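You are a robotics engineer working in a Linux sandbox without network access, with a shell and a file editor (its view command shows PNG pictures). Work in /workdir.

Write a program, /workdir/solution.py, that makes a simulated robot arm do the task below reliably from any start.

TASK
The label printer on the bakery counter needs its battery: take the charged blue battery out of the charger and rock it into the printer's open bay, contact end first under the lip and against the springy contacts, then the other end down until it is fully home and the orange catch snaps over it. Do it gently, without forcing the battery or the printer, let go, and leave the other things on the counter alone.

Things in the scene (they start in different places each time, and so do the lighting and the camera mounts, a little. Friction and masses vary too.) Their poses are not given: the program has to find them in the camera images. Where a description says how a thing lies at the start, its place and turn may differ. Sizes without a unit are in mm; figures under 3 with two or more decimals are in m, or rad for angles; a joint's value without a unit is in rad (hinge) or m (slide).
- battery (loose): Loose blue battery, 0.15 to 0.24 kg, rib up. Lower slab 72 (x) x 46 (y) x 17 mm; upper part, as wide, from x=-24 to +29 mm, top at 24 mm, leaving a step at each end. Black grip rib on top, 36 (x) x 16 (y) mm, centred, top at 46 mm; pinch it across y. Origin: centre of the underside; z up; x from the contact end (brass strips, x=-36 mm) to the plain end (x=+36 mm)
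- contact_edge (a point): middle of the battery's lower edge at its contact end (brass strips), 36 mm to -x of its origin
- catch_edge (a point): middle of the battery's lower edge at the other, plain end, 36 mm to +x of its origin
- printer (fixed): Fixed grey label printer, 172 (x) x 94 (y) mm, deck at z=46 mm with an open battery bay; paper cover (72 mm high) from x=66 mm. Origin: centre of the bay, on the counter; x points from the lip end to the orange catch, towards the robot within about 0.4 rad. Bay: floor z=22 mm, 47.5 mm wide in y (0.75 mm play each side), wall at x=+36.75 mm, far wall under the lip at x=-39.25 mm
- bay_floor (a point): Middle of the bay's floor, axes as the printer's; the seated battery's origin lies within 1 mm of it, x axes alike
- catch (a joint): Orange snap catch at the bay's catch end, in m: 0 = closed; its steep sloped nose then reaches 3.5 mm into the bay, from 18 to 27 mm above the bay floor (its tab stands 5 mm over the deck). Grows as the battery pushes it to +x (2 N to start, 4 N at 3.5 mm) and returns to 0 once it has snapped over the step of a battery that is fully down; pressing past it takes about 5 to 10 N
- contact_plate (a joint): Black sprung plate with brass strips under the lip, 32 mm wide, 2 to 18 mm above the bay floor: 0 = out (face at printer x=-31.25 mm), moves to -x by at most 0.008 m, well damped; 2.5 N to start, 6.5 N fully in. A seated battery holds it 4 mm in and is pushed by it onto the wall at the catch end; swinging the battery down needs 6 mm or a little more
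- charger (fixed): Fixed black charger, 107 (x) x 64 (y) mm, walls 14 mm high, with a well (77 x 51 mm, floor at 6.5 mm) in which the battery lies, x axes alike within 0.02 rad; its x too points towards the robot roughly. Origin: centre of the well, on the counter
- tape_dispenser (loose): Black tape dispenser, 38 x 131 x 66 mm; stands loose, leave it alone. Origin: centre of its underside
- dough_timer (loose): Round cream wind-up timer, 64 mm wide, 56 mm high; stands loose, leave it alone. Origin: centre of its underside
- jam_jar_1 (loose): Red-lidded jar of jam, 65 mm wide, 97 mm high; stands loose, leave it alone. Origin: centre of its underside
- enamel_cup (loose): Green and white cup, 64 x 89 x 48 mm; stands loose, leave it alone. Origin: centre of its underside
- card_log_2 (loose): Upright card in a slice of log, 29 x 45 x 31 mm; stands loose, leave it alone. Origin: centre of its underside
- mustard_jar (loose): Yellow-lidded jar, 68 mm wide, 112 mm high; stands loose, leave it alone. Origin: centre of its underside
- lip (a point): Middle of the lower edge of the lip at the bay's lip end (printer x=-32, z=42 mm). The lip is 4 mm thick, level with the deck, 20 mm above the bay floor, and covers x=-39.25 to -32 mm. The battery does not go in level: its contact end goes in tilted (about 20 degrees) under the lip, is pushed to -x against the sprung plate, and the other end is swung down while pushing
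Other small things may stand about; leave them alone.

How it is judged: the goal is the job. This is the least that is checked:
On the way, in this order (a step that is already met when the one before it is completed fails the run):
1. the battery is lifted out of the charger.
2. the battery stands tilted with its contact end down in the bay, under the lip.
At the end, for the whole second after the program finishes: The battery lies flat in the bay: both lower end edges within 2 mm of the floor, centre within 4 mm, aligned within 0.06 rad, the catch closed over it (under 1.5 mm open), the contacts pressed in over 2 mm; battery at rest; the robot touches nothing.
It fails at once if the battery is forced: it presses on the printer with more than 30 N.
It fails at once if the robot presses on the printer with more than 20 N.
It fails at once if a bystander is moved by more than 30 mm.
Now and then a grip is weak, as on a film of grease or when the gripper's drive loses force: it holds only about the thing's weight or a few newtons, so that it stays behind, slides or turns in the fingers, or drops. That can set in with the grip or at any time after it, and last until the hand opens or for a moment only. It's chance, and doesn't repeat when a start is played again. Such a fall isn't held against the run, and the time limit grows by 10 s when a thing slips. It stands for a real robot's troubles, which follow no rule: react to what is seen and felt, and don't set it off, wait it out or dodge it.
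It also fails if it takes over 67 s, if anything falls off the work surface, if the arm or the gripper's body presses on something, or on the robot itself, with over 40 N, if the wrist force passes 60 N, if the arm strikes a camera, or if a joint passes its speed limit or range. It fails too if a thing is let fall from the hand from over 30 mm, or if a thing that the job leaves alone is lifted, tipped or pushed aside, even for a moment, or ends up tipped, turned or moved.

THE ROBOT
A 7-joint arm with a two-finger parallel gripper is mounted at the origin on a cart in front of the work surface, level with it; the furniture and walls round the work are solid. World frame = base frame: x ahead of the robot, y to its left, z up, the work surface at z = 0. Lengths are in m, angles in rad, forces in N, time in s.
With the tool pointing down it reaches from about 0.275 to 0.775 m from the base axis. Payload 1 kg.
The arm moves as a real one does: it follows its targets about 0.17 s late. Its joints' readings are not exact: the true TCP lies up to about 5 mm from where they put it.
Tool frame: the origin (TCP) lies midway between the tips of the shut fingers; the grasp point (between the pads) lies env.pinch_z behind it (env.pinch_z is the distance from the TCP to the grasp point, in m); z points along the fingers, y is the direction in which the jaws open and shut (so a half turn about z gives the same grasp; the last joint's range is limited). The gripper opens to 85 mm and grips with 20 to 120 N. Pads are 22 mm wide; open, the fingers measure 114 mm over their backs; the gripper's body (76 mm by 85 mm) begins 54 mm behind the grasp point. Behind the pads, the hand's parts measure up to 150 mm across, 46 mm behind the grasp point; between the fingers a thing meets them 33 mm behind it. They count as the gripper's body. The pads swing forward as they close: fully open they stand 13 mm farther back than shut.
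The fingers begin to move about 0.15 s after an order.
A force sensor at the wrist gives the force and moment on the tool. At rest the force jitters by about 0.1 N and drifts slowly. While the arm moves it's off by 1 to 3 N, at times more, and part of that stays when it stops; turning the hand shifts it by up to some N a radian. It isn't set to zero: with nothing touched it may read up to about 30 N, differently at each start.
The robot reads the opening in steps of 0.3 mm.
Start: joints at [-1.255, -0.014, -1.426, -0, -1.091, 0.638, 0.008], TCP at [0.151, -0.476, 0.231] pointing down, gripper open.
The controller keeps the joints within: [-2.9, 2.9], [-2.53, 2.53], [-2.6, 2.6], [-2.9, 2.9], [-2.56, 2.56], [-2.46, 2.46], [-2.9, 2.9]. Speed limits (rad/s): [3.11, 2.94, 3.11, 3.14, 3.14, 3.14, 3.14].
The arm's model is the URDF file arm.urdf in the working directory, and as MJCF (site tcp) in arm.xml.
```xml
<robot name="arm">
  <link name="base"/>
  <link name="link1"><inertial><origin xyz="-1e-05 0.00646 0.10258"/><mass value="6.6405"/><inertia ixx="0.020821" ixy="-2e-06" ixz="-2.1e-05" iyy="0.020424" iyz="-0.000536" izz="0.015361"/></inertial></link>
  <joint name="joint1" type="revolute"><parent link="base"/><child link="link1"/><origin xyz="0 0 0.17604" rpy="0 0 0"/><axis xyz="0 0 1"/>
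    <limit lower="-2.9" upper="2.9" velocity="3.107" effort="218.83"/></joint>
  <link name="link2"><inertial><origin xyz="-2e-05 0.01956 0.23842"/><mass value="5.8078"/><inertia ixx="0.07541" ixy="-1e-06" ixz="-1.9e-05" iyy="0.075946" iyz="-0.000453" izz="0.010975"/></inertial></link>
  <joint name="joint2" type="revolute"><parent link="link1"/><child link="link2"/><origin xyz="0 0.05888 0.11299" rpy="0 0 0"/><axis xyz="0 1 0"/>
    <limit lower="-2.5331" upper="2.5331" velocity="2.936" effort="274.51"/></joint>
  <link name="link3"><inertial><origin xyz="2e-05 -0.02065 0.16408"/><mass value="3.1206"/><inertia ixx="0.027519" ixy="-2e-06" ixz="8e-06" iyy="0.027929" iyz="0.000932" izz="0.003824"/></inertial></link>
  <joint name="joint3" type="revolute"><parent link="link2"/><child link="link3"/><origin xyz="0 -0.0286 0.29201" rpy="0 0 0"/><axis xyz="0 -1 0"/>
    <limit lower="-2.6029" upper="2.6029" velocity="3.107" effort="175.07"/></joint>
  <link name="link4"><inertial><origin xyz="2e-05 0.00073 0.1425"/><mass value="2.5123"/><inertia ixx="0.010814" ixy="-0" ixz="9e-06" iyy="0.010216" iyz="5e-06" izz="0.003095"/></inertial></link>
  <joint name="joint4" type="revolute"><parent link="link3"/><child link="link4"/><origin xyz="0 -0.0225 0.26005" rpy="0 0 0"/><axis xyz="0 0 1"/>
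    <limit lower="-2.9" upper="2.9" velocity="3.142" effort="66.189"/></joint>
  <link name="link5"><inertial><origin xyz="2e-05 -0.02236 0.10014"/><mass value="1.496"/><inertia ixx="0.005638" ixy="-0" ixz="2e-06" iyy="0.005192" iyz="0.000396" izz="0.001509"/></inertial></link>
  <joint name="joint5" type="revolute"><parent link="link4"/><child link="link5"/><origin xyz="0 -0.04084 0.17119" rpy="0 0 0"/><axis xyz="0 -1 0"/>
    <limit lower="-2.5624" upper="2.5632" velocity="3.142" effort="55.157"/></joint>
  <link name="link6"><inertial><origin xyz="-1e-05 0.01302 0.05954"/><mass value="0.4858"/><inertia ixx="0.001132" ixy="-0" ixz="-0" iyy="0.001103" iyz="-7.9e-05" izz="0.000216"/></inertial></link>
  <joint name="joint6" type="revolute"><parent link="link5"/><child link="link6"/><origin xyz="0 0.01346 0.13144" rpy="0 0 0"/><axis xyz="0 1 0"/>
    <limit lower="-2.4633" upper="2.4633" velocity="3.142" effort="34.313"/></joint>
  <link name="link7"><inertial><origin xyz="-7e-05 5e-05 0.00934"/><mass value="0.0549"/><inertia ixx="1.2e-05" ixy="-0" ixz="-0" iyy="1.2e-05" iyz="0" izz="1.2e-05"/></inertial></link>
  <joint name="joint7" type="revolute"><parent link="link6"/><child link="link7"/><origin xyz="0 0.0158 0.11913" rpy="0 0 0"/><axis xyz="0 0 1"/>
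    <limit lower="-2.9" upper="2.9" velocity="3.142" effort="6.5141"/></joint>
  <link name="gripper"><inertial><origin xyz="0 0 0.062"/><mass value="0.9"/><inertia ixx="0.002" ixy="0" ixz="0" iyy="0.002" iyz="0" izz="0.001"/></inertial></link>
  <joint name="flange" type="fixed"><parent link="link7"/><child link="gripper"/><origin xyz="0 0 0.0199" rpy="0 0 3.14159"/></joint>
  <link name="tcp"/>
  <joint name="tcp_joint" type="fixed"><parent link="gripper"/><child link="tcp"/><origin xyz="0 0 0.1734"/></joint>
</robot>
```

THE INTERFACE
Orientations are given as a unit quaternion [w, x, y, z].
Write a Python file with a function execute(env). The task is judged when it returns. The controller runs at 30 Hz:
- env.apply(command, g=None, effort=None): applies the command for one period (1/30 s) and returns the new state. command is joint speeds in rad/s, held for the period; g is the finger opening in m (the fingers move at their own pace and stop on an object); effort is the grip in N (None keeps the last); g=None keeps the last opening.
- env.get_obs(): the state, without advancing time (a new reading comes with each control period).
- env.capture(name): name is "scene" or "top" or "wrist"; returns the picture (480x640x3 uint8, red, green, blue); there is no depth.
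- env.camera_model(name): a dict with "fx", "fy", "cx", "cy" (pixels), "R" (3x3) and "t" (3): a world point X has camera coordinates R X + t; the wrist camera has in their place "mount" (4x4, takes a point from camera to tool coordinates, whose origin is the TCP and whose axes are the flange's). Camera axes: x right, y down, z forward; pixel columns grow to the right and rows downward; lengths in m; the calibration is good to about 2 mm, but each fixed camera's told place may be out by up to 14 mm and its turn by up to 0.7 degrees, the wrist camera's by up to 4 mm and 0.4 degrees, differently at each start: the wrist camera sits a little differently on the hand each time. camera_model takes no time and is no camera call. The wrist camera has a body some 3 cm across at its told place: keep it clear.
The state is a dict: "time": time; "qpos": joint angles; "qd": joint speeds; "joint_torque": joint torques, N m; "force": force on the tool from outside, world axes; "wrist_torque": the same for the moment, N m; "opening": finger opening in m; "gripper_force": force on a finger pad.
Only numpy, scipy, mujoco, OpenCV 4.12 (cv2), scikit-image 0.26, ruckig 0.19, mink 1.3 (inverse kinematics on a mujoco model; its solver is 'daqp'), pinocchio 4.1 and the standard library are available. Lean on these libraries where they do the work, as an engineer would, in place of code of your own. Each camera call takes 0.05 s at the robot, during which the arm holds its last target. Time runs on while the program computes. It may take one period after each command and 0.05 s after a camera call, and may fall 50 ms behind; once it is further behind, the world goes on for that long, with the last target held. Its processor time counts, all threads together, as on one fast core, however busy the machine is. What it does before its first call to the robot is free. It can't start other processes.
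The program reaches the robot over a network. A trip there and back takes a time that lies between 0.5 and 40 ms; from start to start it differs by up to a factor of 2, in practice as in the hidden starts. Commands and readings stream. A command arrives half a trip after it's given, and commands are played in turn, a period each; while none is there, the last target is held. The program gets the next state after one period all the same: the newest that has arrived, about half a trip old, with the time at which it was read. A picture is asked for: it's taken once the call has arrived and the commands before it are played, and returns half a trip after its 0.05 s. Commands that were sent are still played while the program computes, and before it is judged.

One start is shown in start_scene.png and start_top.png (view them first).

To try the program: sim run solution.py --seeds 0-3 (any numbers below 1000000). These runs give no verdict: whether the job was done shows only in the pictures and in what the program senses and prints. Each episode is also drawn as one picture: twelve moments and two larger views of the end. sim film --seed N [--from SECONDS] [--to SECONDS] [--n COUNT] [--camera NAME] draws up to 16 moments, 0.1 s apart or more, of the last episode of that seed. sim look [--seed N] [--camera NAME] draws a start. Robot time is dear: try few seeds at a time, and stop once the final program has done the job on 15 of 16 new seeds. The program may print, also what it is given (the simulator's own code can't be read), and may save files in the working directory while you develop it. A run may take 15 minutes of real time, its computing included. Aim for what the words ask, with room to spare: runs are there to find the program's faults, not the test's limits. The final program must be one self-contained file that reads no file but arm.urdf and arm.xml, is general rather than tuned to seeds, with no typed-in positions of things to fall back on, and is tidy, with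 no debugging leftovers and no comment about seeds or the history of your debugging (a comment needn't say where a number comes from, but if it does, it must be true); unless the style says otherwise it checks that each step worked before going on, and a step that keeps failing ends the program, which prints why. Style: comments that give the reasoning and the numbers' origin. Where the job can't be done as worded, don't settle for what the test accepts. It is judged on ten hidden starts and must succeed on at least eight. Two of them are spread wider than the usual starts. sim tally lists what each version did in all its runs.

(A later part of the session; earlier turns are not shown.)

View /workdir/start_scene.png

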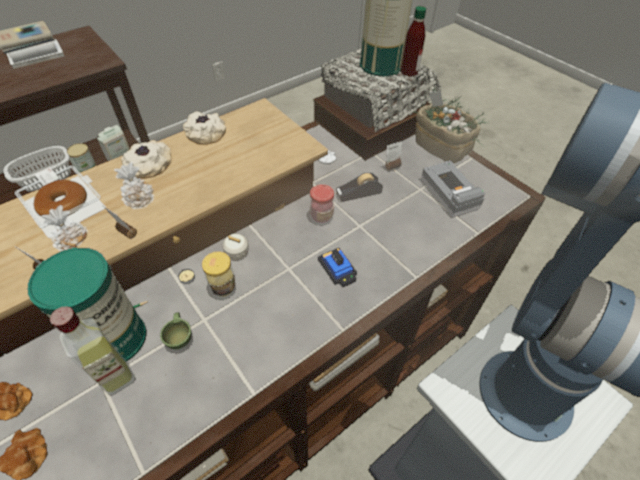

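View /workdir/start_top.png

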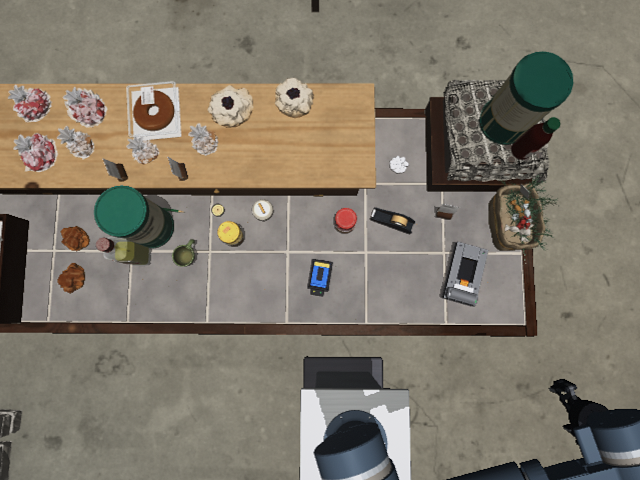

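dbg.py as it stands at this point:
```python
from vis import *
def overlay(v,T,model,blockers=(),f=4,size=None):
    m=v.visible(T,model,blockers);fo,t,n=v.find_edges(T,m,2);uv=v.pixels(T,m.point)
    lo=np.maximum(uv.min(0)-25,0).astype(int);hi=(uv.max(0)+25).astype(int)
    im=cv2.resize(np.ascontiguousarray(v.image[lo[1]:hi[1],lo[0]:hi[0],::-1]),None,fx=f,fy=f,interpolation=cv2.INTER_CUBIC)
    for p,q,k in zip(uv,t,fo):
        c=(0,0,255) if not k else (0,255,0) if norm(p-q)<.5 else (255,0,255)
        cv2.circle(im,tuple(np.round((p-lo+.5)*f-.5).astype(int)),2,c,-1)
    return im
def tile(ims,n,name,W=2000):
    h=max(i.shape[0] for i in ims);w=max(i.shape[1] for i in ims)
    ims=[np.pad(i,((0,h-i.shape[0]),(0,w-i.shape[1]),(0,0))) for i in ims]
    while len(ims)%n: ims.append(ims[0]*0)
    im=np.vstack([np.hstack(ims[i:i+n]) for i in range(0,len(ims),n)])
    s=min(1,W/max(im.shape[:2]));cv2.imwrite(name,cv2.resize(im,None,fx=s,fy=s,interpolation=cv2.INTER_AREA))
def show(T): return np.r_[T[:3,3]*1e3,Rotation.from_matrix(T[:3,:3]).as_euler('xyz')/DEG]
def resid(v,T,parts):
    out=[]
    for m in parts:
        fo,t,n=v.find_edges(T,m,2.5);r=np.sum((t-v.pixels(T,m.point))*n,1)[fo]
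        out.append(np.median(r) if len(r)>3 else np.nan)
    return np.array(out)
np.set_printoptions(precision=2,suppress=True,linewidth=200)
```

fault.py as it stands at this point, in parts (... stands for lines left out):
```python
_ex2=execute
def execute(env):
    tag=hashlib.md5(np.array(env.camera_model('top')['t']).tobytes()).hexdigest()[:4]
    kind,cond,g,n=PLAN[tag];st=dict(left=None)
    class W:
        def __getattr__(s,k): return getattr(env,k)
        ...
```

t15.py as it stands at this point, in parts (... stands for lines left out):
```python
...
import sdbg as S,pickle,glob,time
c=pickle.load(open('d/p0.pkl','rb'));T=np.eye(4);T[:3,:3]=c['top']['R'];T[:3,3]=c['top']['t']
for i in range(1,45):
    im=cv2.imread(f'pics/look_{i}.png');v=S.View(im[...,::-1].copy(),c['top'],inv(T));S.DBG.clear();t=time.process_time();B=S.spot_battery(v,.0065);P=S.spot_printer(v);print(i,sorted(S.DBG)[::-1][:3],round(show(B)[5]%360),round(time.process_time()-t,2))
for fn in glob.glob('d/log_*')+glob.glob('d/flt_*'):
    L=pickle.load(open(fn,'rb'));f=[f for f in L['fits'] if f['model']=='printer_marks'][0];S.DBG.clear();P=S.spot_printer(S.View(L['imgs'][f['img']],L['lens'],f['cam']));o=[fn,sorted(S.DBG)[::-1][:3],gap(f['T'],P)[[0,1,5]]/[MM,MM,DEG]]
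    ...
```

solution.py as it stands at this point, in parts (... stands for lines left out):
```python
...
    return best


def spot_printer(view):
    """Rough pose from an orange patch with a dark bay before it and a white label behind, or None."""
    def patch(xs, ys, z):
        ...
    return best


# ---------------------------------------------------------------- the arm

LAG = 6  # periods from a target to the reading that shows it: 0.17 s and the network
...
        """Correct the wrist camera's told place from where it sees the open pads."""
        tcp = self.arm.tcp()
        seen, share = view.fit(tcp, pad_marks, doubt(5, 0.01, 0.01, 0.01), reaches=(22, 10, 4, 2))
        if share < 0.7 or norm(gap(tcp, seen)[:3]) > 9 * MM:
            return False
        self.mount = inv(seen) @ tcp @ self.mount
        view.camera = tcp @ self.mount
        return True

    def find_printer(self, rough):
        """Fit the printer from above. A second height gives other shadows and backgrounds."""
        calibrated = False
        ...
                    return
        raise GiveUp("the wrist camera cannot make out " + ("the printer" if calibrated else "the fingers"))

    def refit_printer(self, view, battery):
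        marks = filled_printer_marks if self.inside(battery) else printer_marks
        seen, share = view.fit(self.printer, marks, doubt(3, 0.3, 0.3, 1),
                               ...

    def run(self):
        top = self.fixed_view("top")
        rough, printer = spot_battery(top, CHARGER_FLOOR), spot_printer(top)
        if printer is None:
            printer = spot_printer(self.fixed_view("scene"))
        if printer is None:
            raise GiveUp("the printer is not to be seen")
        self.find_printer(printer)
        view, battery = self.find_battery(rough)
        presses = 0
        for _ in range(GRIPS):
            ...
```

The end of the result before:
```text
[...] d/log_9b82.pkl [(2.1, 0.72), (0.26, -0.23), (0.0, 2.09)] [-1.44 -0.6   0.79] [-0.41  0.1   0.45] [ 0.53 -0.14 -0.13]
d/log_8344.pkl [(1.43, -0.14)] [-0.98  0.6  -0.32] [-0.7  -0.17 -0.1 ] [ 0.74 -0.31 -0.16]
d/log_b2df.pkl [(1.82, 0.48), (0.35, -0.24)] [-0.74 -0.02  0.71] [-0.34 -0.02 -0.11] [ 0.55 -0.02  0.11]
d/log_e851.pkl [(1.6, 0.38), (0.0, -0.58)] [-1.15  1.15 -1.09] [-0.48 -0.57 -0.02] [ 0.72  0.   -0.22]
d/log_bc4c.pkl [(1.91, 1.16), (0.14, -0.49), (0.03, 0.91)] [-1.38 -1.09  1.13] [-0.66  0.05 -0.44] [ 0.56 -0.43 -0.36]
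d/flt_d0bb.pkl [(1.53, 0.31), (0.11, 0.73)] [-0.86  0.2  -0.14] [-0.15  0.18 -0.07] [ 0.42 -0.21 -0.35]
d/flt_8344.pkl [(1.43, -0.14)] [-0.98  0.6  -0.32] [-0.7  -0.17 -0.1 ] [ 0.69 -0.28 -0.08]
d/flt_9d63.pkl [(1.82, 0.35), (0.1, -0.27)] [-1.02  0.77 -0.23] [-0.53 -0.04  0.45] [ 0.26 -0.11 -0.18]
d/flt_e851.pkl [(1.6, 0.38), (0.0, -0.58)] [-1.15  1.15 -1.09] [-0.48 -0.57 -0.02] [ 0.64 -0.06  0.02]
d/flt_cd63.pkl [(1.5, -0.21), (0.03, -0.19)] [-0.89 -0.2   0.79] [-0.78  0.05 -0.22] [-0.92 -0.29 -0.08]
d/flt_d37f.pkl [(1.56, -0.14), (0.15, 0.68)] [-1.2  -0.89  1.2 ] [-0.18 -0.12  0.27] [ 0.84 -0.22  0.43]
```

```bash
cd /workdir; python - <<'E'
s=open('solution.py').read()
def rep(a,b):
    global s
    assert s.count(a)==1,(s.count(a),a);s=s.replace(a,b)
def between(a,b,new):
    global s
    i=s.index(a);j=s.index(b,i);s=s[:i]+new+s[j:]
between("def spot_printer(","# ---------------------------------------------------------------- the arm",'''def spot_printers(view):
    """Rough poses, likeliest first, of orange patches with a dark bay before and a white label behind."""
    def patch(xs, ys, z):
        return np.array(list(itertools.product(xs, ys, [z])), float) * MM

    def brightness(poses, points):
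        uv = view.pixels(np.eye(4), np.array([apply(T, points) for T in poses]))
        return np.log(view.sample(uv)[..., 0] + 3).mean(1)

    bay = patch(range(-24, 25, 6), range(-20, 21, 5), 34)
    deck = np.r_[patch(range(-60, 31, 8), (-40, -33, -27, 27, 33, 40), 46), patch((-60, -50, -40), (-16, 0, 16), 46)]
    label = patch((56, 60), range(-24, 25, 6), 57)
    spots = []
    for rim in view.blobs(ORANGE, 49 * MM, 120, 1000):
        catch = (rim.min(0) + rim.max(0)) / 2
        # The printer's x axis points roughly at the robot; the orange's middle is at x = 43 mm.
        yaws = np.arctan2(-catch[1], -catch[0]) + np.arange(-75, 76, 1.5) * DEG
        poses = [pose(*(catch - 43 * MM * np.array([np.cos(a), np.sin(a)])), yaw=a) for a in yaws]
        dark, grey, white = (brightness(poses, points) for points in (bay, deck, label))
        # A label darker than the deck speaks against it, but may just lie in a shadow.
        score = grey - dark + 0.3 * (white - grey) + 0.7 * np.minimum(white - grey, 0)
        spots.append((score.max(), poses[score.argmax()]))
    return [T for _, T in sorted(spots, key=lambda spot: -spot[0])[:3]]


''')
between("    def find_printer(","    def refit_printer",'''    def find_printer(self, candidates):
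        """Check the candidates from above. Another height gives other shadows and backgrounds."""
        calibrated = False
        for rough, height in itertools.product(candidates, (0.14, 0.18, 0.22)):
            self.arm.travel(raised(rough @ GRASP, height))
            view = self.look()
            calibrated = calibrated or self.calibrate(view)
            fits = [view.fit(spot @ pose(x=43 * MM, yaw=turn * DEG) @ pose(x=-43 * MM), printer_marks,
                             doubt(8, 0.5, 0.5, 4), [self.fingers()])
                    for spot in spot_printers(view) for turn in (0, -3, 3)]
            self.printer, share = max(fits, key=lambda fit: fit[1], default=(None, 0))
            if calibrated and share > GOOD_FIT:
                return
        raise GiveUp("the cameras cannot make out the printer, or the fingers")

''')
between("        rough, printer = spot_battery(top","        view, battery = self.find_battery(rough)",'''        rough = spot_battery(top, CHARGER_FLOOR)
        self.find_printer(spot_printers(top))
''')
rep("if share < 0.7 or norm","if share < 0.6 or norm")
open('solution.py','w').write(s)
s=open('fault.py').read()
s=s.replace("kind,cond,g,n=PLAN[tag];","import os;k=len([f for f in os.listdir('d') if f.startswith('cnt')]);open(f'd/cnt{k}','w');kind,cond,g,n=PLAN[k];")
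s=s.replace("    class W:","""    if kind=='putback':
        cc=Job.check_carried
        def once(self,v):
            Job.check_carried=cc;self.put_back('FORCED put back')
        Job.check_carried=once
    class W:""")
open('fault.py','w').write(s)
E
cat > t16.py <<'E'
from dbg import *
import solution as S,pickle,glob
c=pickle.load(open('d/p0.pkl','rb'));T=np.eye(4);T[:3,:3]=c['top']['R'];T[:3,3]=c['top']['t']
import sdbg
for i in range(1,45):
    im=cv2.imread(f'pics/look_{i}.png');v=S.View(im[...,::-1].copy(),c['top'],inv(T));d=gap(S.spot_printers(v)[0],sdbg.spot_printer(v))
    if norm(d[:3])>.003: print(i,d)
print('ok')
E
python t16.py
python - <<'E'
plan=[('putback','False',0,0),('drop on charger edge','dc>25',.02,6),('drop on printer edge','dp<60',.02,6),('loose in early swing','dp<20 and z<3 and tilt<22',.0162,25)]
open('dev.py','w').write(open('solution.py').read()+open('hook.py').read().replace("d/log_","d/flt_")+open('fault.py').read()%repr(plan))
E
for s in 20 23 27 14; do sim run dev.py --seeds $s; done
```

```text
ok
seed 20: ran (45.74 s)
  peaks (forces smoothed over 0.04 s; joint_speed as a share of its limit): {'wrist_N': 8.33, 'joint_speed': 0.35}
  printed:
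    tag 058f
     18.8 s  FORCED put back
     44.4 s  contact edge at x = -35.4 mm, -0.2 mm up, tilt -0.1 deg, catch -0.7 mm open
     44.4 s  the battery is in and the catch is closed
    pa2:1.00 pr2:0.96 pr2:0.96 pr2:0.96 pr2:0.00 pr2:0.00 pr2:0.00 ba4:0.95 ba5:0.98 ba8:0.99 ba15:0.99 ba21:0.98 ba22:0.96 ba24:0.99 ba28:0.99 ba30:0.99 pr30:0.87 ba44:0.97 fi44:0.96
    peak (23.2917, np.float64(7.973517309569537)) mount [ 0.08 -1.77  1.28]
seed 20 drawn, picture: /workdir/pics/film_21_20.png
1 run
seed 23: ran (41.22 s, 0.07 s of it while the program computed)
  peaks (forces smoothed over 0.04 s; joint_speed as a share of its limit): {'wrist_N': 10.06, 'joint_speed': 0.45}
  printed:
    tag 3d13
      8.8 s    slip 1.41 [-1.04  0.45  0.47] [ 0.03  0.53 -0.13] op 14.6 gf 61
     10.4 s    INJECT drop on charger edge
     12.1 s    slip inf [0. 0. 0.] [-0. -0. -0.] op 0.0 gf 0
     12.1 s  the battery slipped on the way
     20.1 s    slip 1.66 [-1.29 -0.08  0.66] [ 0.05  0.6  -0.09] op 14.6 gf 61
     39.9 s  contact edge at x = -35.3 mm, -0.6 mm up, tilt 0.1 deg, catch -0.6 mm open
     39.9 s  the battery is in and the catch is closed
    pa3:1.00 pr3:0.99 pr3:0.98 pr3:0.99 pr3:0.11 pr3:0.05 pr3:0.08 ba4:0.99 ba6:0.90 ba9:0.98 ba16:0.95 ba17:0.90 ba20:0.96 ba23:0.99 ba25:0.98 pr25:0.91 ba40:0.86 fi40:0.97
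    peak (7.875, np.float64(10.063905459900507)) mount [-0.04 -3.04  2.31]
seed 23 drawn, picture: /workdir/pics/film_22_23.png
1 run
seed 27: ran (30.71 s)
  peaks (forces smoothed over 0.04 s; joint_speed as a share of its limit): {'wrist_N': 10.76, 'joint_speed': 0.35}
  printed:
    tag b53f
     11.5 s    INJECT drop on printer edge
     12.2 s    slip inf [0. 0. 0.] [ 0. -0.  0.] op 0.0 gf 0
     12.2 s  the battery slipped on the way
     15.9 s  contact edge at x = -24.4 mm, -1.7 mm up, tilt 23.9 deg, catch -2.1 mm open
     29.4 s  contact edge at x = -35.1 mm, -1.1 mm up, tilt 0.2 deg, catch -0.3 mm open
     29.4 s  the battery is in and the catch is closed
    pa2:1.00 pr2:0.94 pr2:0.94 pr2:0.94 pr2:0.18 pr2:0.11 pr2:0.18 pr2:0.41 pr2:0.41 pr2:0.43 ba4:0.96 ba5:0.92 ba8:0.99 ba16:0.60 ba16:0.58 ba16:0.94 fi16:0.79 ba18:0.95 ba20:1.00 fi20:0.99 ba29:0.90 fi29:0.95
    peak (23.5833, np.float64(11.368179520225244)) mount [-2.1  -0.92 -1.85]
seed 27 drawn, picture: /workdir/pics/film_23_27.png
1 run
seed 14: ran (38.31 s, 0.05 s of it while the program computed)
  peaks (forces smoothed over 0.04 s; joint_speed as a share of its limit): {'wrist_N': 10.13, 'joint_speed': 0.47}
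  printed:
    tag 8e64
      8.3 s    slip 1.03 [-0.76 -0.65  0.24] [-0.03  0.04 -0.03] op 14.6 gf 61
     21.5 s    INJECT loose in early swing
     22.4 s    slip 12.87 [10.39 -0.39 -5.19] [-0.01 -3.63  0.34] op 16.2 gf 1
     22.4 s  the battery slipped in the bay
     37.0 s  contact edge at x = -35.4 mm, -0.4 mm up, tilt -0.3 deg, catch -0.6 mm open
     37.0 s  the battery is in and the catch is closed
    pa2:1.00 pr2:0.86 pr2:0.86 pr2:0.86 pr2:0.09 pr2:0.10 pr2:0.09 pr2:0.16 pr2:0.12 pr2:0.13 ba4:0.97 ba5:0.95 ba8:0.99 ba12:0.96 ba13:1.00 pr13:0.87 ba14:1.00 pr14:0.87 ba22:0.22 ba22:0.21 ba22:0.98 ba24:0.92 fi24:1.00 ba25:0.90 ba27:0.98 fi27:0.97 ba37:0.90 fi37:1.00
    peak (31.15, np.float64(10.807926621717476)) mount [-0.66 -3.34 -0.13]
seed 14 drawn, picture: /workdir/pics/film_24_14.png
1 run
```

View /workdir/pics/film_21_20.png

View /workdir/pics/film_22_23.png

```bash
cd /workdir; sed -n '/^# -* the arm/,$p' solution.py; awk 'length>120' solution.py; python -m pyflakes solution.py
```

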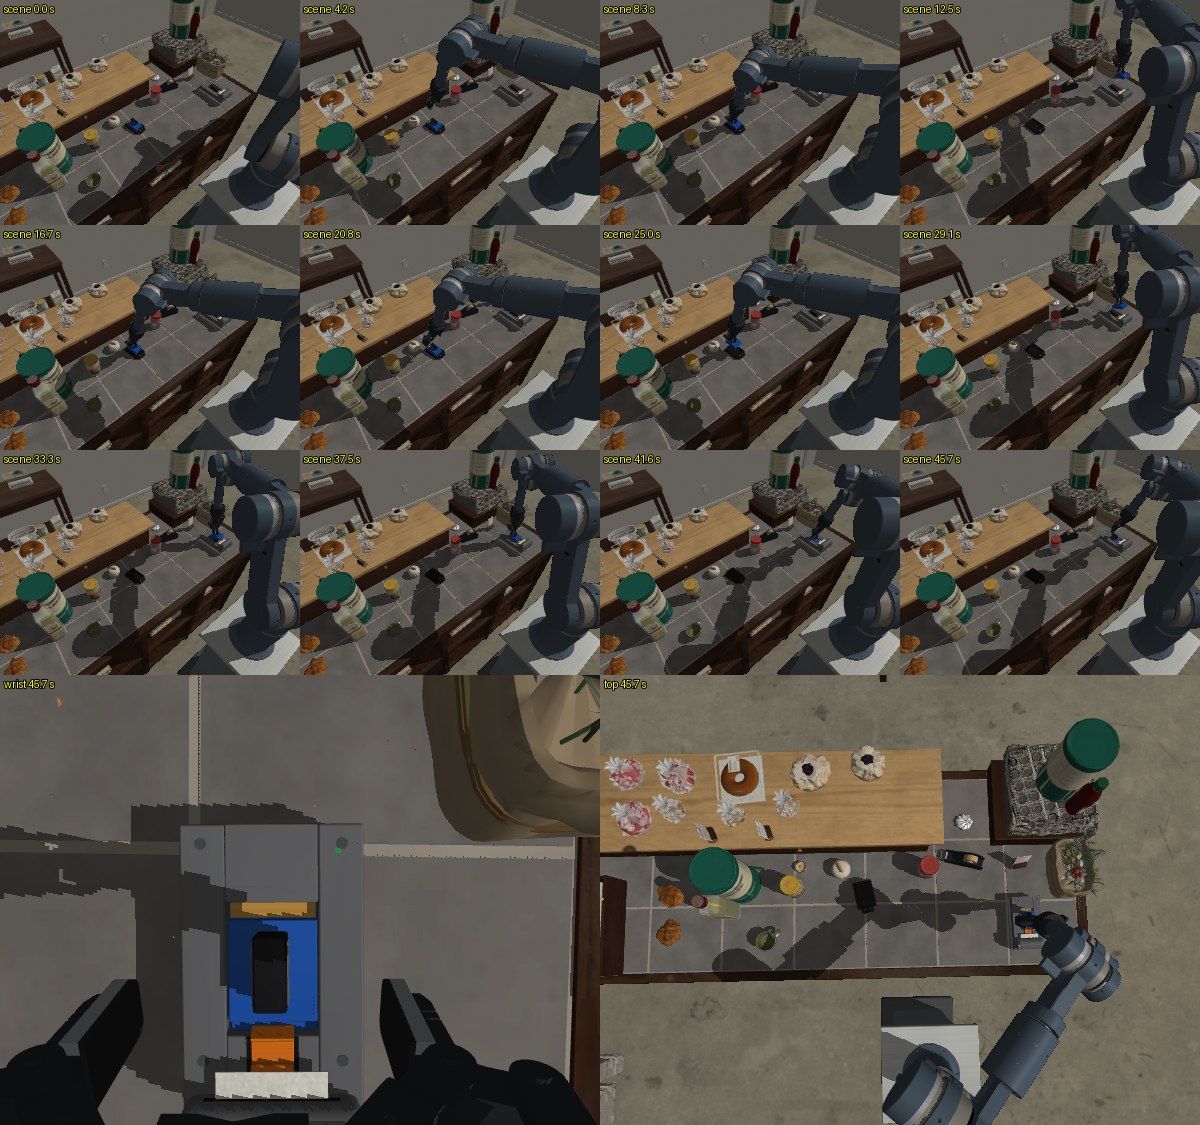

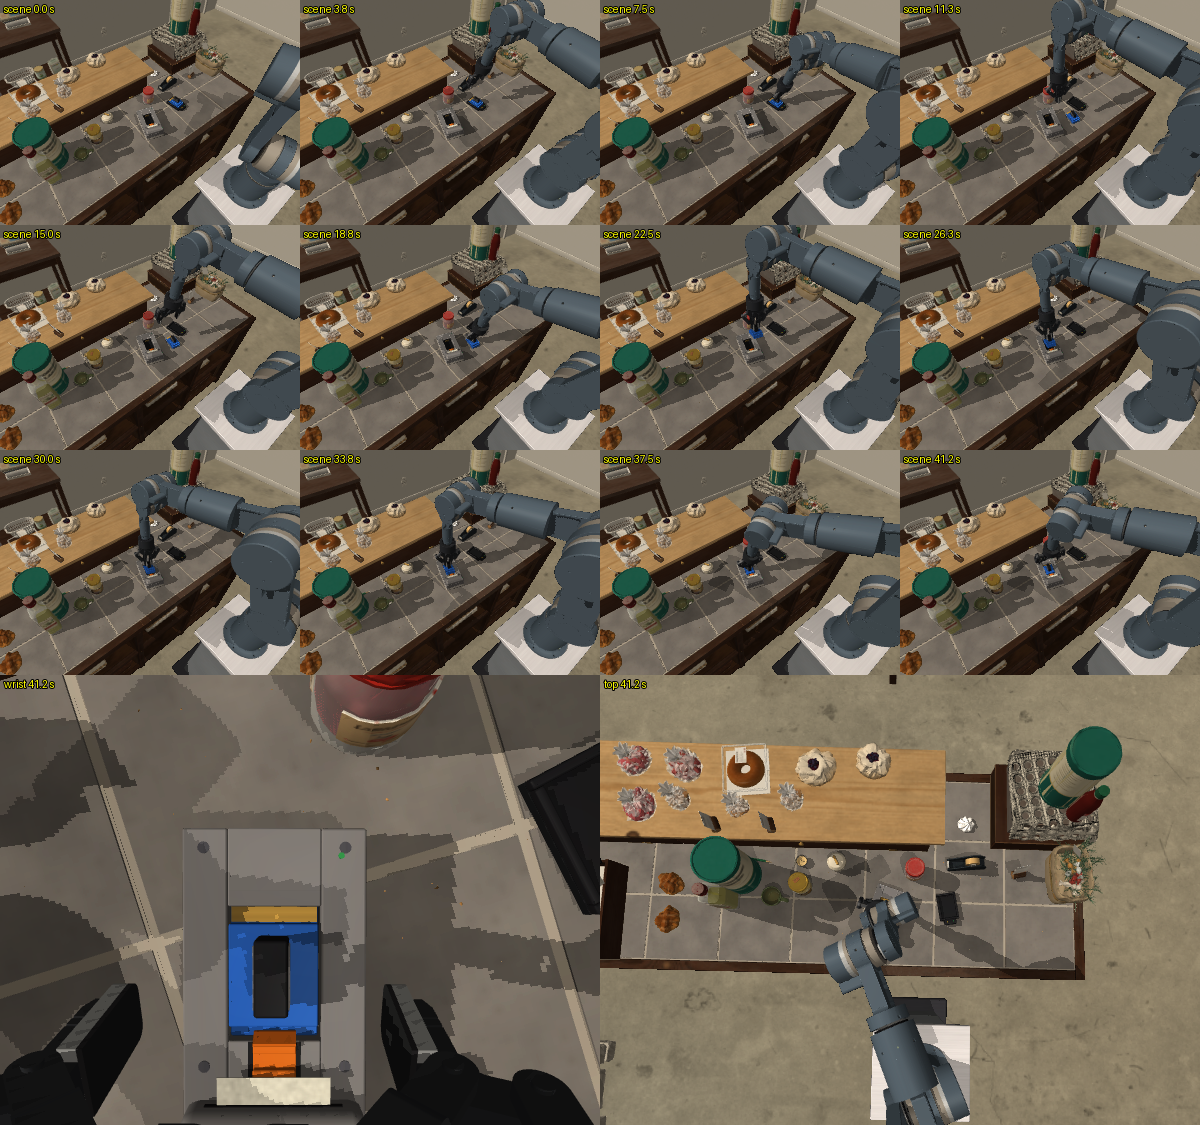

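```text
# ---------------------------------------------------------------- the arm

LAG = 6  # periods from a target to the reading that shows it: 0.17 s and the network
# A joint that reverses sticks until its servo's integrator has undone the dry friction, which
# throws the hand over 1 mm off its path. Friction / integral gain (rad s) was estimated from
# the joint torques; these are about three quarters of it, so that no joint is kicked loose.
FRICTION = np.array([0.42, 0.7, 0.72, 0.5, 0.45, 0.48, 0.28]) * 1e-3
SERVO_TIME = 0.17  # proportional gain / integral gain, from the same torques


def profile(length, speed, acceleration):
    """The share of a path that is done after each period of a jerk-limited move from rest to rest."""
    plan, trajectory = ruckig.InputParameter(1), ruckig.Trajectory(1)
    plan.current_position, plan.target_position = [0.0], [length]
    plan.max_velocity, plan.max_acceleration, plan.max_jerk = [speed], [acceleration], [8 * acceleration]
    ruckig.Ruckig(1).calculate(plan, trajectory)
    times = np.minimum(np.arange(DT, trajectory.duration + DT, DT), trajectory.duration)
    return [trajectory.at_time(t)[0][0] / length for t in times]


class Arm:
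    """Streams TCP targets as joint speeds and keeps the latest readings."""

    def __init__(self, env):
        model = mujoco.MjModel.from_xml_path("arm.xml")
        self.solver, self.reader = mink.Configuration(model), mink.Configuration(model)
        self.reach = mink.FrameTask("tcp", "site", position_cost=1.0, orientation_cost=0.3)
        self.posture = mink.PostureTask(model, cost=[0, 1e-3, 1e-3, 1e-3, 1e-3, 1e-3, 0])
        self.limits = [mink.ConfigurationLimit(model, min_distance_from_limits=0.03)]
        self.env, self.state = env, env.get_obs()
        self.home = np.array(self.state["qpos"])
        self.posture.set_target(self.home)
        self.q, self.sent = self.home.copy(), self.home.copy()  # joint targets without and with the friction pulse
        self.target = self.forward(self.q)
        self.heading, self.wound = np.zeros(7), np.zeros(7)
        self.forces, self.zero = deque([np.array(self.state["force"])], 6), np.zeros(3)
        self.opening = self.effort = None

    def forward(self, q):
        self.reader.update(np.asarray(q))
        return self.reader.get_transform_frame_to_world("tcp", "site").as_matrix()

    def tcp(self):
        return self.forward(self.state["qpos"])

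    def solve(self, T, q, rounds):
        self.solver.update(q)
        self.reach.set_target(mink.SE3.from_matrix(T))
        for _ in range(rounds):
            v = mink.solve_ik(self.solver, [self.reach, self.posture], DT, "daqp", 1e-8, limits=self.limits)
            self.solver.integrate_inplace(v / max(1, np.abs(v).max() * DT / 0.2), DT)
        return self.solver.q.copy()

    def send(self, q):
        # On a reversal, add the fading pulse that a PI servo turns into a step of torque.
        self.heading = np.clip(self.heading + (q - self.q) / 1e-4, -1, 1)
        pulse = (self.heading * FRICTION - self.wound) / SERVO_TIME
        self.wound += pulse * DT
        speed = (q + pulse - self.sent) / DT
        speed /= max(1, np.abs(speed).max() / 2.2)  # the lowest speed limit is 2.94 rad/s
        self.q, self.sent = q, self.sent + speed * DT
        self.state = self.env.apply(speed, self.opening, self.effort)
        self.forces.append(np.array(self.state["force"]))

    def step(self, T):
        self.target = T
        self.send(self.solve(T, self.q, 2))

    def wait(self, seconds):
        for _ in range(round(seconds / DT)):
            self.send(self.q)

    def settle(self):
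        self.wait(0.3)
        for _ in range(15):
            if np.abs(self.state["qd"]).max() < 0.012:
                break
            self.wait(DT)

    def tare(self):
        self.zero = np.mean(self.forces, 0)

    def force(self):
        return np.mean(list(self.forces)[-2:], 0) - self.zero

    def joints_for(self, T):
        # Solving from a neutral wrist turns the last joint the way that stays within its range.
        q = self.solve(T, np.r_[np.arctan2(T[1, 3], T[0, 3]), self.home[1:6], 0], 30)
        miss = gap(self.forward(q), T)
        if norm(miss[:3]) > 2 * MM or norm(miss[3:]) > 2 * DEG:
            raise GiveUp(f"the arm cannot turn the hand as needed at {T[:3, 3].round(3)}")
        return q

    def travel(self, T, radius=np.inf):
        """Joint move through free air, bowed so that halfway the TCP is within `radius` of the base."""
        start, goal = self.q, self.joints_for(T)
        middle = (start + goal) / 2
        via = self.forward(middle)
        way = norm(T[:2, 3] - self.target[:2, 3])
        via[:2, 3] *= 1 - np.clip(norm(via[:2, 3]) - radius, 0, way / 3) / norm(via[:2, 3])
        via[2, 3] = (T[2, 3] + self.target[2, 3]) / 2
        bow = self.solve(via, middle, 5) - middle
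        # The path's length is that of the joint that goes farthest, there and back for the bow.
        length = np.max((np.abs(goal - start) + 4 * np.abs(bow)) / [1, 1, 1, 1, 1, 1, 1.7]) + 1e-6
        for u in profile(length, 1.1, 1.8):
            self.send(start + u * (goal - start) + 4 * u * (1 - u) * bow)
        self.target = T

    def move(self, T, speed, stop=None):
        """Straight move. If stop() turns true it ends where the hand is and returns False."""
        A = self.target
        d = gap(A, T)
        length = max(norm(d[:3]), 0.15 * norm(d[3:]), 1e-6)
        for u in profile(length, speed, 0.5):
            self.step(A @ nudge(d * u))
            if stop and stop():
                self.step(self.tcp())
                return False
        return True


class Yielding:
    """Leads a point of the hand along targets, giving way to forces beyond what is allowed.

    The servos integrate, so against a wall even 0.5 mm of error builds up tens of newtons.
    The target is therefore drawn to where the wall holds the point, and eased off a little more.
    """
    EASE = np.array([0.12, 0.08, 0.05]) * MM  # per N; under half of the arm's own compliance
    MOST = 2.5 * MM  # more than any error of the fits: beyond it something else is wrong

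    def __init__(self, arm, axes, point):
        self.arm, self.axes, self.point = arm, axes, point
        self.past = deque([apply(arm.target, point)] * LAG, LAG)
        self.give, self.trim = np.zeros(3), np.zeros(3)

    def force(self):
        return self.arm.force() @ self.axes

    def step(self, T, low, high, steer=False):
        """With `steer`, and while nothing is felt sideways, the servos' error in y is trimmed out."""
        force = self.force()
        excess = force - np.clip(force, low, high)
        held_back = (apply(self.arm.tcp(), self.point) - self.past[0]) @ self.axes - self.give
        if steer and abs(force[1]) < 1.5:
            self.trim[1] = np.clip(self.trim[1] - 1.5 * DT * held_back[1], -MM, MM)
        self.give += DT * (8 * held_back * (excess * held_back > 0) + 1.5 * self.EASE * excess)
        self.give = np.clip(self.give, -self.MOST, self.MOST)
        self.past.append(apply(T, self.point))
        self.arm.step(pose(*self.axes @ (self.give + self.trim + self.EASE * excess)) @ T)


# ---------------------------------------------------------------- the job

CONTACT_EDGE, CATCH_EDGE = np.array([-36 * MM, 0, 0]), np.array([36 * MM, 0, 0])
CHARGER_FLOOR, BAY_FLOOR, DECK = 6.5 * MM, 22 * MM, 46 * MM
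# The TCP in the battery's frame. The camera is over the contact end, and the hand leans 15
# degrees the other way, so that it stays near upright when the battery is tilted and the camera
# high over what stands behind the printer. The pads' lowest corners clear the battery by 2.5 mm.
GRASP = pose(-2 * MM, 0, 29.5 * MM, pitch=195 * DEG)
GRIP = 60  # N; the catch twists the rib between the pads with up to 10 N at 36 mm
AJAR, WIDE = 0.042, 0.085
CARRY_HEIGHT = 0.135  # of the battery's underside; the tallest jar is 112 mm
CARRY_RADIUS = 0.48  # the other things stand along the back of the counter: go round in front of them
SLIP = 2 * MM  # a smaller move in the fingers may be the error of the fit
GRIPS = 6  # in all
PRESSES = 3  # grips that get as far as pressing it home; more would not fit in the time


def in_bay(x, z, tilt):
    """Battery pose in the printer's frame: contact edge at x and z mm over the floor, tilt in degrees."""
    return pose(x * MM, 0, BAY_FLOOR + z * MM, pitch=-tilt * DEG) @ pose(*-CONTACT_EDGE)


def bay_place(B):
    """The contact edge's x, y and z and the tilt, as in_bay takes them."""
    return (*(apply(B, CONTACT_EDGE) - [0, 0, BAY_FLOOR]) / MM, np.arcsin(B[2, 0]) / DEG)


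def tipped(B, roll, pitch, height):
    """The battery turned by these degrees about the point `height` mm over its origin."""
    return B @ pose(z=height * MM, roll=roll * DEG, pitch=pitch * DEG) @ pose(z=-height * MM)


def moved(A, B):
    """How far the battery's ends are apart in two poses, at most."""
    return max(norm(apply(A, end) - apply(B, end)) for end in (CONTACT_EDGE, CATCH_EDGE))


def lowest(B):
    """Height of the battery's lowest corner."""
    return B[2, 3] - 36 * MM * abs(B[2, 0]) - 23 * MM * abs(B[2, 1])


def pushed(tilt, deeper=0.0):
    """The battery pressing the plate in, within the 1.5 mm of play between floor and lip.

    The aim is low in that play, since the servos were seen to stay about 0.6 mm high.
    The top of the contact end leads. The slab's 74 mm diagonal clears the catch-end wall once
    that corner is at x = -37.25, and the plate stops at -39.25. Below 10 degrees less is needed.
    """
    corner = np.interp(tilt, [2, 10], [-36.6, -38.5]) - deeper
    return in_bay(corner + 17 * np.sin(tilt * DEG), 0.3, tilt)


# One straight line leads in, so that no joint reverses at the bay's mouth. At 27 degrees the
# contact end passes the lip and the underside passes the catch, each by 3 mm.
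HOVER, LANDED = in_bay(-10, 38, 27), in_bay(-22, 2, 27)
PUSH_TILT = 24


def entry(height):
    """The point of that line at which the contact edge is `height` mm over the floor."""
    return HOVER @ nudge(gap(HOVER, LANDED) * (38 - height) / 36)


class Job:
    def __init__(self, env):
        self.env, self.arm = env, Arm(env)
        self.lens = env.camera_model("wrist")
        self.mount = np.array(self.lens["mount"])
        self.printer = None  # pose of the printer
        self.charger = None  # pose that the battery had in the charger
        self.held = None  # pose of the battery in the tool frame, while it is gripped

    def say(self, text):
        print(f"{self.arm.state['time']:5.1f} s  {text}")

    # ------------------------------------------------------------ looking

    def fixed_view(self, name):
        lens = self.env.camera_model(name)
        world = np.eye(4)
        world[:3, :3], world[:3, 3] = lens["R"], lens["t"]
        return View(self.env.capture(name), lens, inv(world))

    def look(self):
        self.arm.settle()
        image = self.env.capture("wrist")
        self.arm.wait(DT)  # brings the joint readings of the picture's moment
        return View(image, self.lens, self.arm.tcp() @ self.mount)

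    def fingers(self):
        return self.arm.tcp(), finger_boxes(self.arm.state["opening"])

    def battery_blockers(self):
        return [self.fingers(), (self.printer, PRINTER_BOXES)]

    def calibrate(self, view):
        """Correct the wrist camera's told place from where it sees the open pads."""
        tcp = self.arm.tcp()
        seen, share = view.fit(tcp, pad_marks, doubt(5, 0.01, 0.01, 0.01), reaches=(22, 10, 4, 2))
        if share < 0.6 or norm(gap(tcp, seen)[:3]) > 9 * MM:
            return False
        self.mount = inv(seen) @ tcp @ self.mount
        view.camera = tcp @ self.mount
        return True

    def find_printer(self, candidates):
        """Check the candidates from above. Another height gives other shadows and backgrounds."""
        calibrated = False
        for rough, height in itertools.product(candidates, (0.14, 0.18, 0.22)):
            self.arm.travel(raised(rough @ GRASP, height))
            view = self.look()
            calibrated = calibrated or self.calibrate(view)
            fits = [view.fit(spot @ pose(x=43 * MM, yaw=turn * DEG) @ pose(x=-43 * MM), printer_marks,
                             doubt(8, 0.5, 0.5, 4), [self.fingers()])
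                    for spot in spot_printers(view) for turn in (0, -3, 3)]
            self.printer, share = max(fits, key=lambda fit: fit[1], default=(None, 0))
            if calibrated and share > GOOD_FIT:
                return
        raise GiveUp("the cameras cannot make out the printer, or the fingers")

    def refit_printer(self, view, battery):
        marks = filled_printer_marks if self.inside(battery) else printer_marks
        seen, share = view.fit(self.printer, marks, doubt(3, 0.3, 0.3, 1),
                               [self.fingers(), (battery, BATTERY_BOXES + [-MM, MM])], (7, 4, 2.5, 1.5))
        if share > 0.4:  # a shadow over the deck wipes out the rim and the seams
            self.printer = seen
        return share > 0.4

    def fit_battery(self, view, guesses):
        """Best fit to the battery, or None. After a fall it may lean, so tilted guesses are tried too."""
        best, most = None, GOOD_FIT
        for (roll, pitch), guess in itertools.product([(0, 0), (0, -22), (0, 18), (18, 0), (-18, 0)], guesses):
            seen, share = view.fit(tipped(guess, roll, pitch, 24), battery_marks, doubt(12, 12, 12, 8),
                                   self.battery_blockers(), (12, 8, 5, 2.5, 1.5))
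            if share > most:
                best, most = seen, share
            if most > SURE_FIT:
                break
        return best

    def spot_anywhere(self):
        """Rough pose of the battery from any camera; the arm may hide it from some."""
        for name in ("wrist", "top", "scene"):
            rough = spot_battery(self.look() if name == "wrist" else self.fixed_view(name), CHARGER_FLOOR)
            if rough is not None:
                return rough
        return None

    def find_battery(self, rough):
        """Go over the battery and fit it; `rough` is where it should be, or None. Returns view and pose."""
        arm = self.arm
        for _ in range(3):
            self.rise()
            if rough is None:
                rough = self.spot_anywhere()
            if rough is None:
                arm.travel(arm.forward(arm.home))
                rough = self.spot_anywhere()
            if rough is None:
                break
            arm.travel(pose(*rough[:2, 3], CARRY_HEIGHT, yaw=np.arctan2(rough[1, 0], rough[0, 0])) @ GRASP)
            view = self.look()
            spots = [spot for floor in (CHARGER_FLOOR, DECK) if (spot := spot_battery(view, floor)) is not None]
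            battery = self.fit_battery(view, spots)
            if battery is not None:
                return view, battery
            rough = spots[0] if spots else None
        raise GiveUp("the battery is not to be seen lying rib up")

    def find_again(self, expected):
        """Look for the battery where it was let go, and failing that everywhere."""
        if expected is not None:
            view = self.look()
            spot = spot_battery(view, expected[2, 3])
            battery = self.fit_battery(view, [expected] if spot is None else [expected, spot])
            if battery is not None:
                return view, battery
        return self.find_battery(None)

    # ------------------------------------------------------------ gripping and carrying

    def dropped(self):
        return self.arm.state["opening"] < 0.010  # the rib is 16 mm wide

    def weak(self):
        return self.arm.state["gripper_force"] < GRIP / 2

    def battery(self):
        return self.arm.tcp() @ self.held

    def hand_for(self, B):
        """The TCP pose that puts the held battery at B in the printer's frame."""
        return self.printer @ B @ inv(self.held)

    def rise(self):
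        climb = CARRY_HEIGHT + GRASP[2, 3] - self.arm.target[2, 3]
        if climb > 5 * MM:
            self.arm.move(raised(self.arm.target, climb), 0.2)

    def grip(self, battery):
        """Measure the battery again from close by and pinch its rib. Returns its pose."""
        arm = self.arm
        arm.opening, arm.effort = AJAR, GRIP
        # Shadows beside the rib feign over a degree of roll; one that really leans has far more.
        roll = np.arcsin(battery[2, 1]) / DEG
        level = abs(roll) < 3.5
        if level:
            battery = tipped(battery, -roll, 0, 24)
        arm.move(battery @ pose(z=35 * MM) @ GRASP, 0.15)
        sigma = doubt(4, 0.2 if level else 2, 4, 2)
        battery, share = self.look().fit(battery, battery_marks, sigma, self.battery_blockers())
        if share < GOOD_FIT:
            raise Mishap("the battery is not where it was seen")
        arm.tare()
        if not arm.move(battery @ GRASP, 0.05, lambda: norm(arm.force()) > 7):
            raise Mishap("the fingers met something on the way to the rib")
        arm.wait(0.2)
        # The pads swing forward as they close and press the battery down.
        arm.opening = 0.0
        hand = Yielding(arm, battery[:3, :3], np.zeros(3))
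        for _ in range(round(0.6 / DT)):
            hand.step(battery @ GRASP, -3, 3)
        if self.dropped() or arm.state["opening"] > 0.019:
            raise Mishap("the fingers did not close on the rib")
        if self.weak():
            raise Mishap("the grip is weak")
        self.held = inv(arm.tcp()) @ battery
        return battery

    def fit_held(self, view, guess, reaches):
        # The pads leave the battery free only to slide along them and to turn about their normal.
        return view.fit(guess, battery_marks, doubt(5, 0.3, 5, 1), self.battery_blockers(), reaches)

    def slip(self, view):
        """How far the battery has moved in the fingers, inf if it is lost. Updates self.held."""
        if self.dropped():
            return np.inf
        before = self.battery()
        seen, share = self.fit_held(view, before, (6, 3, 1.5))
        for pitch in (0, -10, 10, -22, 22):
            if share > SURE_FIT:
                break
            other = self.fit_held(view, tipped(before, 0, pitch, 38), (24, 12, 6, 3, 1.5))
            seen, share = max((seen, share), other, key=lambda fit: fit[1])
        if share < GOOD_FIT:
            return np.inf
        self.held = inv(self.arm.tcp()) @ seen
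        return moved(before, seen)

    def set_down(self, floor):
        """Lower the battery until it touches, which should be at the height `floor`."""
        arm = self.arm
        end = raised(arm.target, floor - lowest(arm.target @ self.held) - MM)
        if arm.target[2, 3] > end[2, 3] + 20 * MM:
            arm.move(raised(end, 20 * MM), 0.12, self.dropped)
            arm.settle()
        arm.tare()
        arm.move(end, 0.009, lambda: self.dropped() or norm(arm.force()) > 4)

    def lift(self, battery):
        """Lift 15 mm, which clears the charger's walls, and see that the battery has come along."""
        arm = self.arm
        if not arm.move(raised(arm.target, 15 * MM), 0.03, lambda: arm.force()[2] < -12):
            raise Mishap("the battery is caught")
        if self.slip(self.look()) > 1.5 * SLIP or self.weak():
            self.set_down(lowest(battery))
            raise Mishap("the grip did not hold as the battery was lifted")

    def put_back(self, why):
        """Return a badly held battery to the charger, the one place that is known to be free."""
        if not self.dropped():
            self.rise()
            hand = raised(self.charger @ GRASP, CARRY_HEIGHT - CHARGER_FLOOR)
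            hand[:2, 3] += (self.charger - hand @ self.held)[:2, 3]
            self.arm.travel(hand, CARRY_RADIUS)
            self.slip(self.look())
            self.set_down(lowest(self.charger))
        raise Mishap(why)

    def check_carried(self, view):
        """A battery that has moved a little can go on; one that hangs low or askew cannot."""
        lost = self.slip(view) == np.inf
        off = gap(GRASP, inv(self.held))
        if lost or norm(off[:3]) > 6 * MM or norm(off[3:]) > 8 * DEG:
            self.put_back("the battery slipped on the way")

    def carry(self):
        self.rise()
        if not self.dropped():
            self.arm.travel(self.hand_for(raised(entry(60), CARRY_HEIGHT - BAY_FLOOR - 60 * MM)), CARRY_RADIUS)
        self.check_carried(self.look())

    def hover(self):
        """Bring the battery over the bay, and measure both in one picture."""
        arm = self.arm
        for _ in range(4):
            arm.move(self.hand_for(HOVER), 0.1, self.dropped)
            view = self.look()
            self.check_carried(view)
            if self.refit_printer(view, self.battery()) and moved(self.printer @ HOVER, self.battery()) < 2.5 * MM:
                arm.tare()
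                return
        self.put_back("the battery cannot be lined up with the bay")

    def let_go(self):
        arm = self.arm
        self.held = None
        arm.opening = AJAR
        arm.step(arm.tcp())
        arm.wait(0.5)
        arm.move(raised(arm.target, 45 * MM), 0.12)
        arm.opening = WIDE
        arm.wait(0.2)

    # ------------------------------------------------------------ rocking it in

    def feed(self, hand, waypoints, speeds, low, high, limit, steer=False):
        """Lead the battery through poses in the printer's frame, its faster end at `speeds` mm/s.

        Forces outside low..high (N, printer axes) are yielded to. It stops and returns False
        if the upward force passes `limit`, or the battery has moved in the fingers. The speeds
        are low because the arm takes 0.2 s to stop and is stiff meanwhile.
        """
        marks = np.cumsum([0] + [moved(A, B) + 1e-6 for A, B in itertools.pairwise(waypoints)])
        s = 0.0
        for count in itertools.count(1):
            s = min(s + np.interp(s, marks, speeds) * MM * DT, marks[-1])
            i = np.searchsorted(marks, s)
            A, B = waypoints[i - 1:i + 1]
            B = A @ nudge(gap(A, B) * (s - marks[i - 1]) / (marks[i] - marks[i - 1]))
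            hand.step(self.hand_for(B), low, high, steer)
            force = hand.force()
            if force[2] > limit or norm(force) > 18 or self.dropped() or (count % 14 == 0 and self.shifted()):
                self.arm.step(self.arm.tcp())
                return False
            if s == marks[-1]:
                return True

    def shifted(self):
        """A quick look, on the move, at whether the battery still sits in the fingers as it did."""
        view = View(self.env.capture("wrist"), self.lens, self.arm.tcp() @ self.mount)
        seen, share = self.fit_held(view, self.battery(), (5, 2))
        return share < GOOD_FIT or moved(self.battery(), seen) > SLIP

    def here(self):
        return inv(self.printer) @ self.arm.target @ self.held

    def yielding(self):
        return Yielding(self.arm, self.printer[:3, :3], apply(self.held, CONTACT_EDGE))

    def enter(self):
        """Lower the contact end into the bay. If it lands on the rim, back off and measure again."""
        for side in (0, 0, 0.6, -0.6):
            self.hover()
            hand, aside = self.yielding(), pose(y=side * MM)
            line_in = [self.here()] + [aside @ entry(z) for z in (32, 27, 22, 18, 6, 2)]
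            if self.feed(hand, line_in, [9, 10, 6, 6, 10, 10, 5], (-3, -2, -99), (3, 2, 99), 4, steer=True):
                return hand
            if self.dropped():
                break
            self.say("the battery met the printer or moved in the fingers on its way in")
            self.arm.move(self.hand_for(entry(45)), 0.04, self.dropped)
        self.put_back("the contact end did not go into the bay")

    def rock(self, hand, start):
        """From the pose `start`, push the contact end under the lip and swing the other end down."""
        for deeper in (0, 0.8):
            # A catch end that rests on the catch or the wall (above 15 degrees) is lifted off it.
            tilt = bay_place(start)[3]
            tilt = min(PUSH_TILT, tilt + 3) if tilt > 15 else tilt
            # The plate takes up to 6.5 N, and 8.5 N with friction; more means its end stop.
            if not self.feed(hand, [start, pushed(tilt, deeper)], [7, 5], (-3, -2.5, -3), (10, 2.5, 3.5), 16):
                raise Mishap("the contact end did not go under the lip, or the battery slipped")
            # The catch takes up to 10 N, so upward forces are no longer yielded to. The swing is
            # slowest where the catch end could land on the wall instead of passing it.
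            low, high = (0, -2.5, -4), (11, 2.5, 99)
            tilts = np.linspace(tilt, min(tilt, 3), 22)
            speeds = np.interp(tilts, [3, 6, 14, 17], [5, 9, 9, 5])
            if self.feed(hand, [pushed(t, deeper) for t in tilts], speeds, low, high, 11 + 3 * deeper):
                # Swing on, past level if need be, until the catch end is felt on the floor.
                last = [pushed(t, deeper) for t in (tilts[-1], min(tilt, 1), min(tilt, 0) - 3)]
                self.feed(hand, last, [5, 3, 3], low, high, max(hand.force()[2], 0) + 4)
                return
            if self.slip(self.look()) > SLIP:
                raise Mishap("the battery slipped in the bay")
            self.say("the catch end was held up on its way down")
            start, hand = self.here(), self.yielding()
        raise Mishap("the catch end does not go down")

    def inside(self, battery):
        """Whether the contact end is down in the bay."""
        x, y, z, _ = bay_place(inv(self.printer) @ battery)
        return -42 < x < -8 and abs(y) < 3 and z < 5 and battery[:3, 0] @ self.printer[:3, 0] > 0.8

    def seated(self, view, battery):
        """Whether the battery lies flat and the catch has closed, which it does only within 1 mm of the floor."""
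        if not self.inside(battery) or not self.refit_printer(view, battery):
            return False
        x, _, z, tilt = bay_place(inv(self.printer) @ battery)
        found, edge, _ = view.find_edges(self.printer, CATCH_NOSE, 12)
        if found.sum() < 4:
            return False
        nose = np.c_[view.on_plane(edge[found], apply(self.printer, CATCH_NOSE.point)[0, 2]), np.zeros(found.sum())]
        opening = np.median(apply(inv(self.printer), nose)[:, 0]) - CATCH_NOSE.point[0, 0]
        self.say(f"contact edge at x = {x:.1f} mm, {z:.1f} mm up, tilt {tilt:.1f} deg, catch {opening / MM:.1f} mm open")
        return abs(x + 35.25) < 2.5 and z < 3 and abs(tilt) < 3.5 and opening < 1.5 * MM

    # ------------------------------------------------------------ the whole of it

    def attempt(self, battery):
        battery = self.grip(battery)
        if self.charger is None:
            self.charger = battery
        if self.inside(battery):
            view = self.look()
            self.slip(view)
            self.refit_printer(view, self.battery())
            # The closing pads have pressed the contact edge onto the floor: that beats the fit's depth.
            height = bay_place(inv(self.printer) @ self.battery())[2]
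            self.printer = raised(self.printer, np.clip(height, -2, 1) * MM)
            self.rock(self.yielding(), self.here())
        else:
            self.lift(battery)
            self.carry()
            self.rock(self.enter(), LANDED)

    def run(self):
        top = self.fixed_view("top")
        rough = spot_battery(top, CHARGER_FLOOR)
        self.find_printer(spot_printers(top))
        view, battery = self.find_battery(rough)
        presses = 0
        for _ in range(GRIPS):
            try:
                self.attempt(battery)
                presses += 1
            except Mishap as mishap:
                self.say(mishap)
            if self.held is not None:
                battery = None if self.dropped() else self.battery()
            self.let_go()
            view, battery = self.find_again(battery)
            if self.seated(view, battery):
                self.say("the battery is in and the catch is closed")
                return
            if presses == PRESSES:
                raise GiveUp(f"the catch is not seen closed after {PRESSES} presses")
        raise GiveUp(f"the battery is not in after {GRIPS} grips")


def execute(env):
    job = Job(env)
    try:
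        job.run()
    except GiveUp as why:
        job.say(f"giving up: {why}")
        self.say(f"contact edge at x = {x:.1f} mm, {z:.1f} mm up, tilt {tilt:.1f} deg, catch {opening / MM:.1f} mm open")
```

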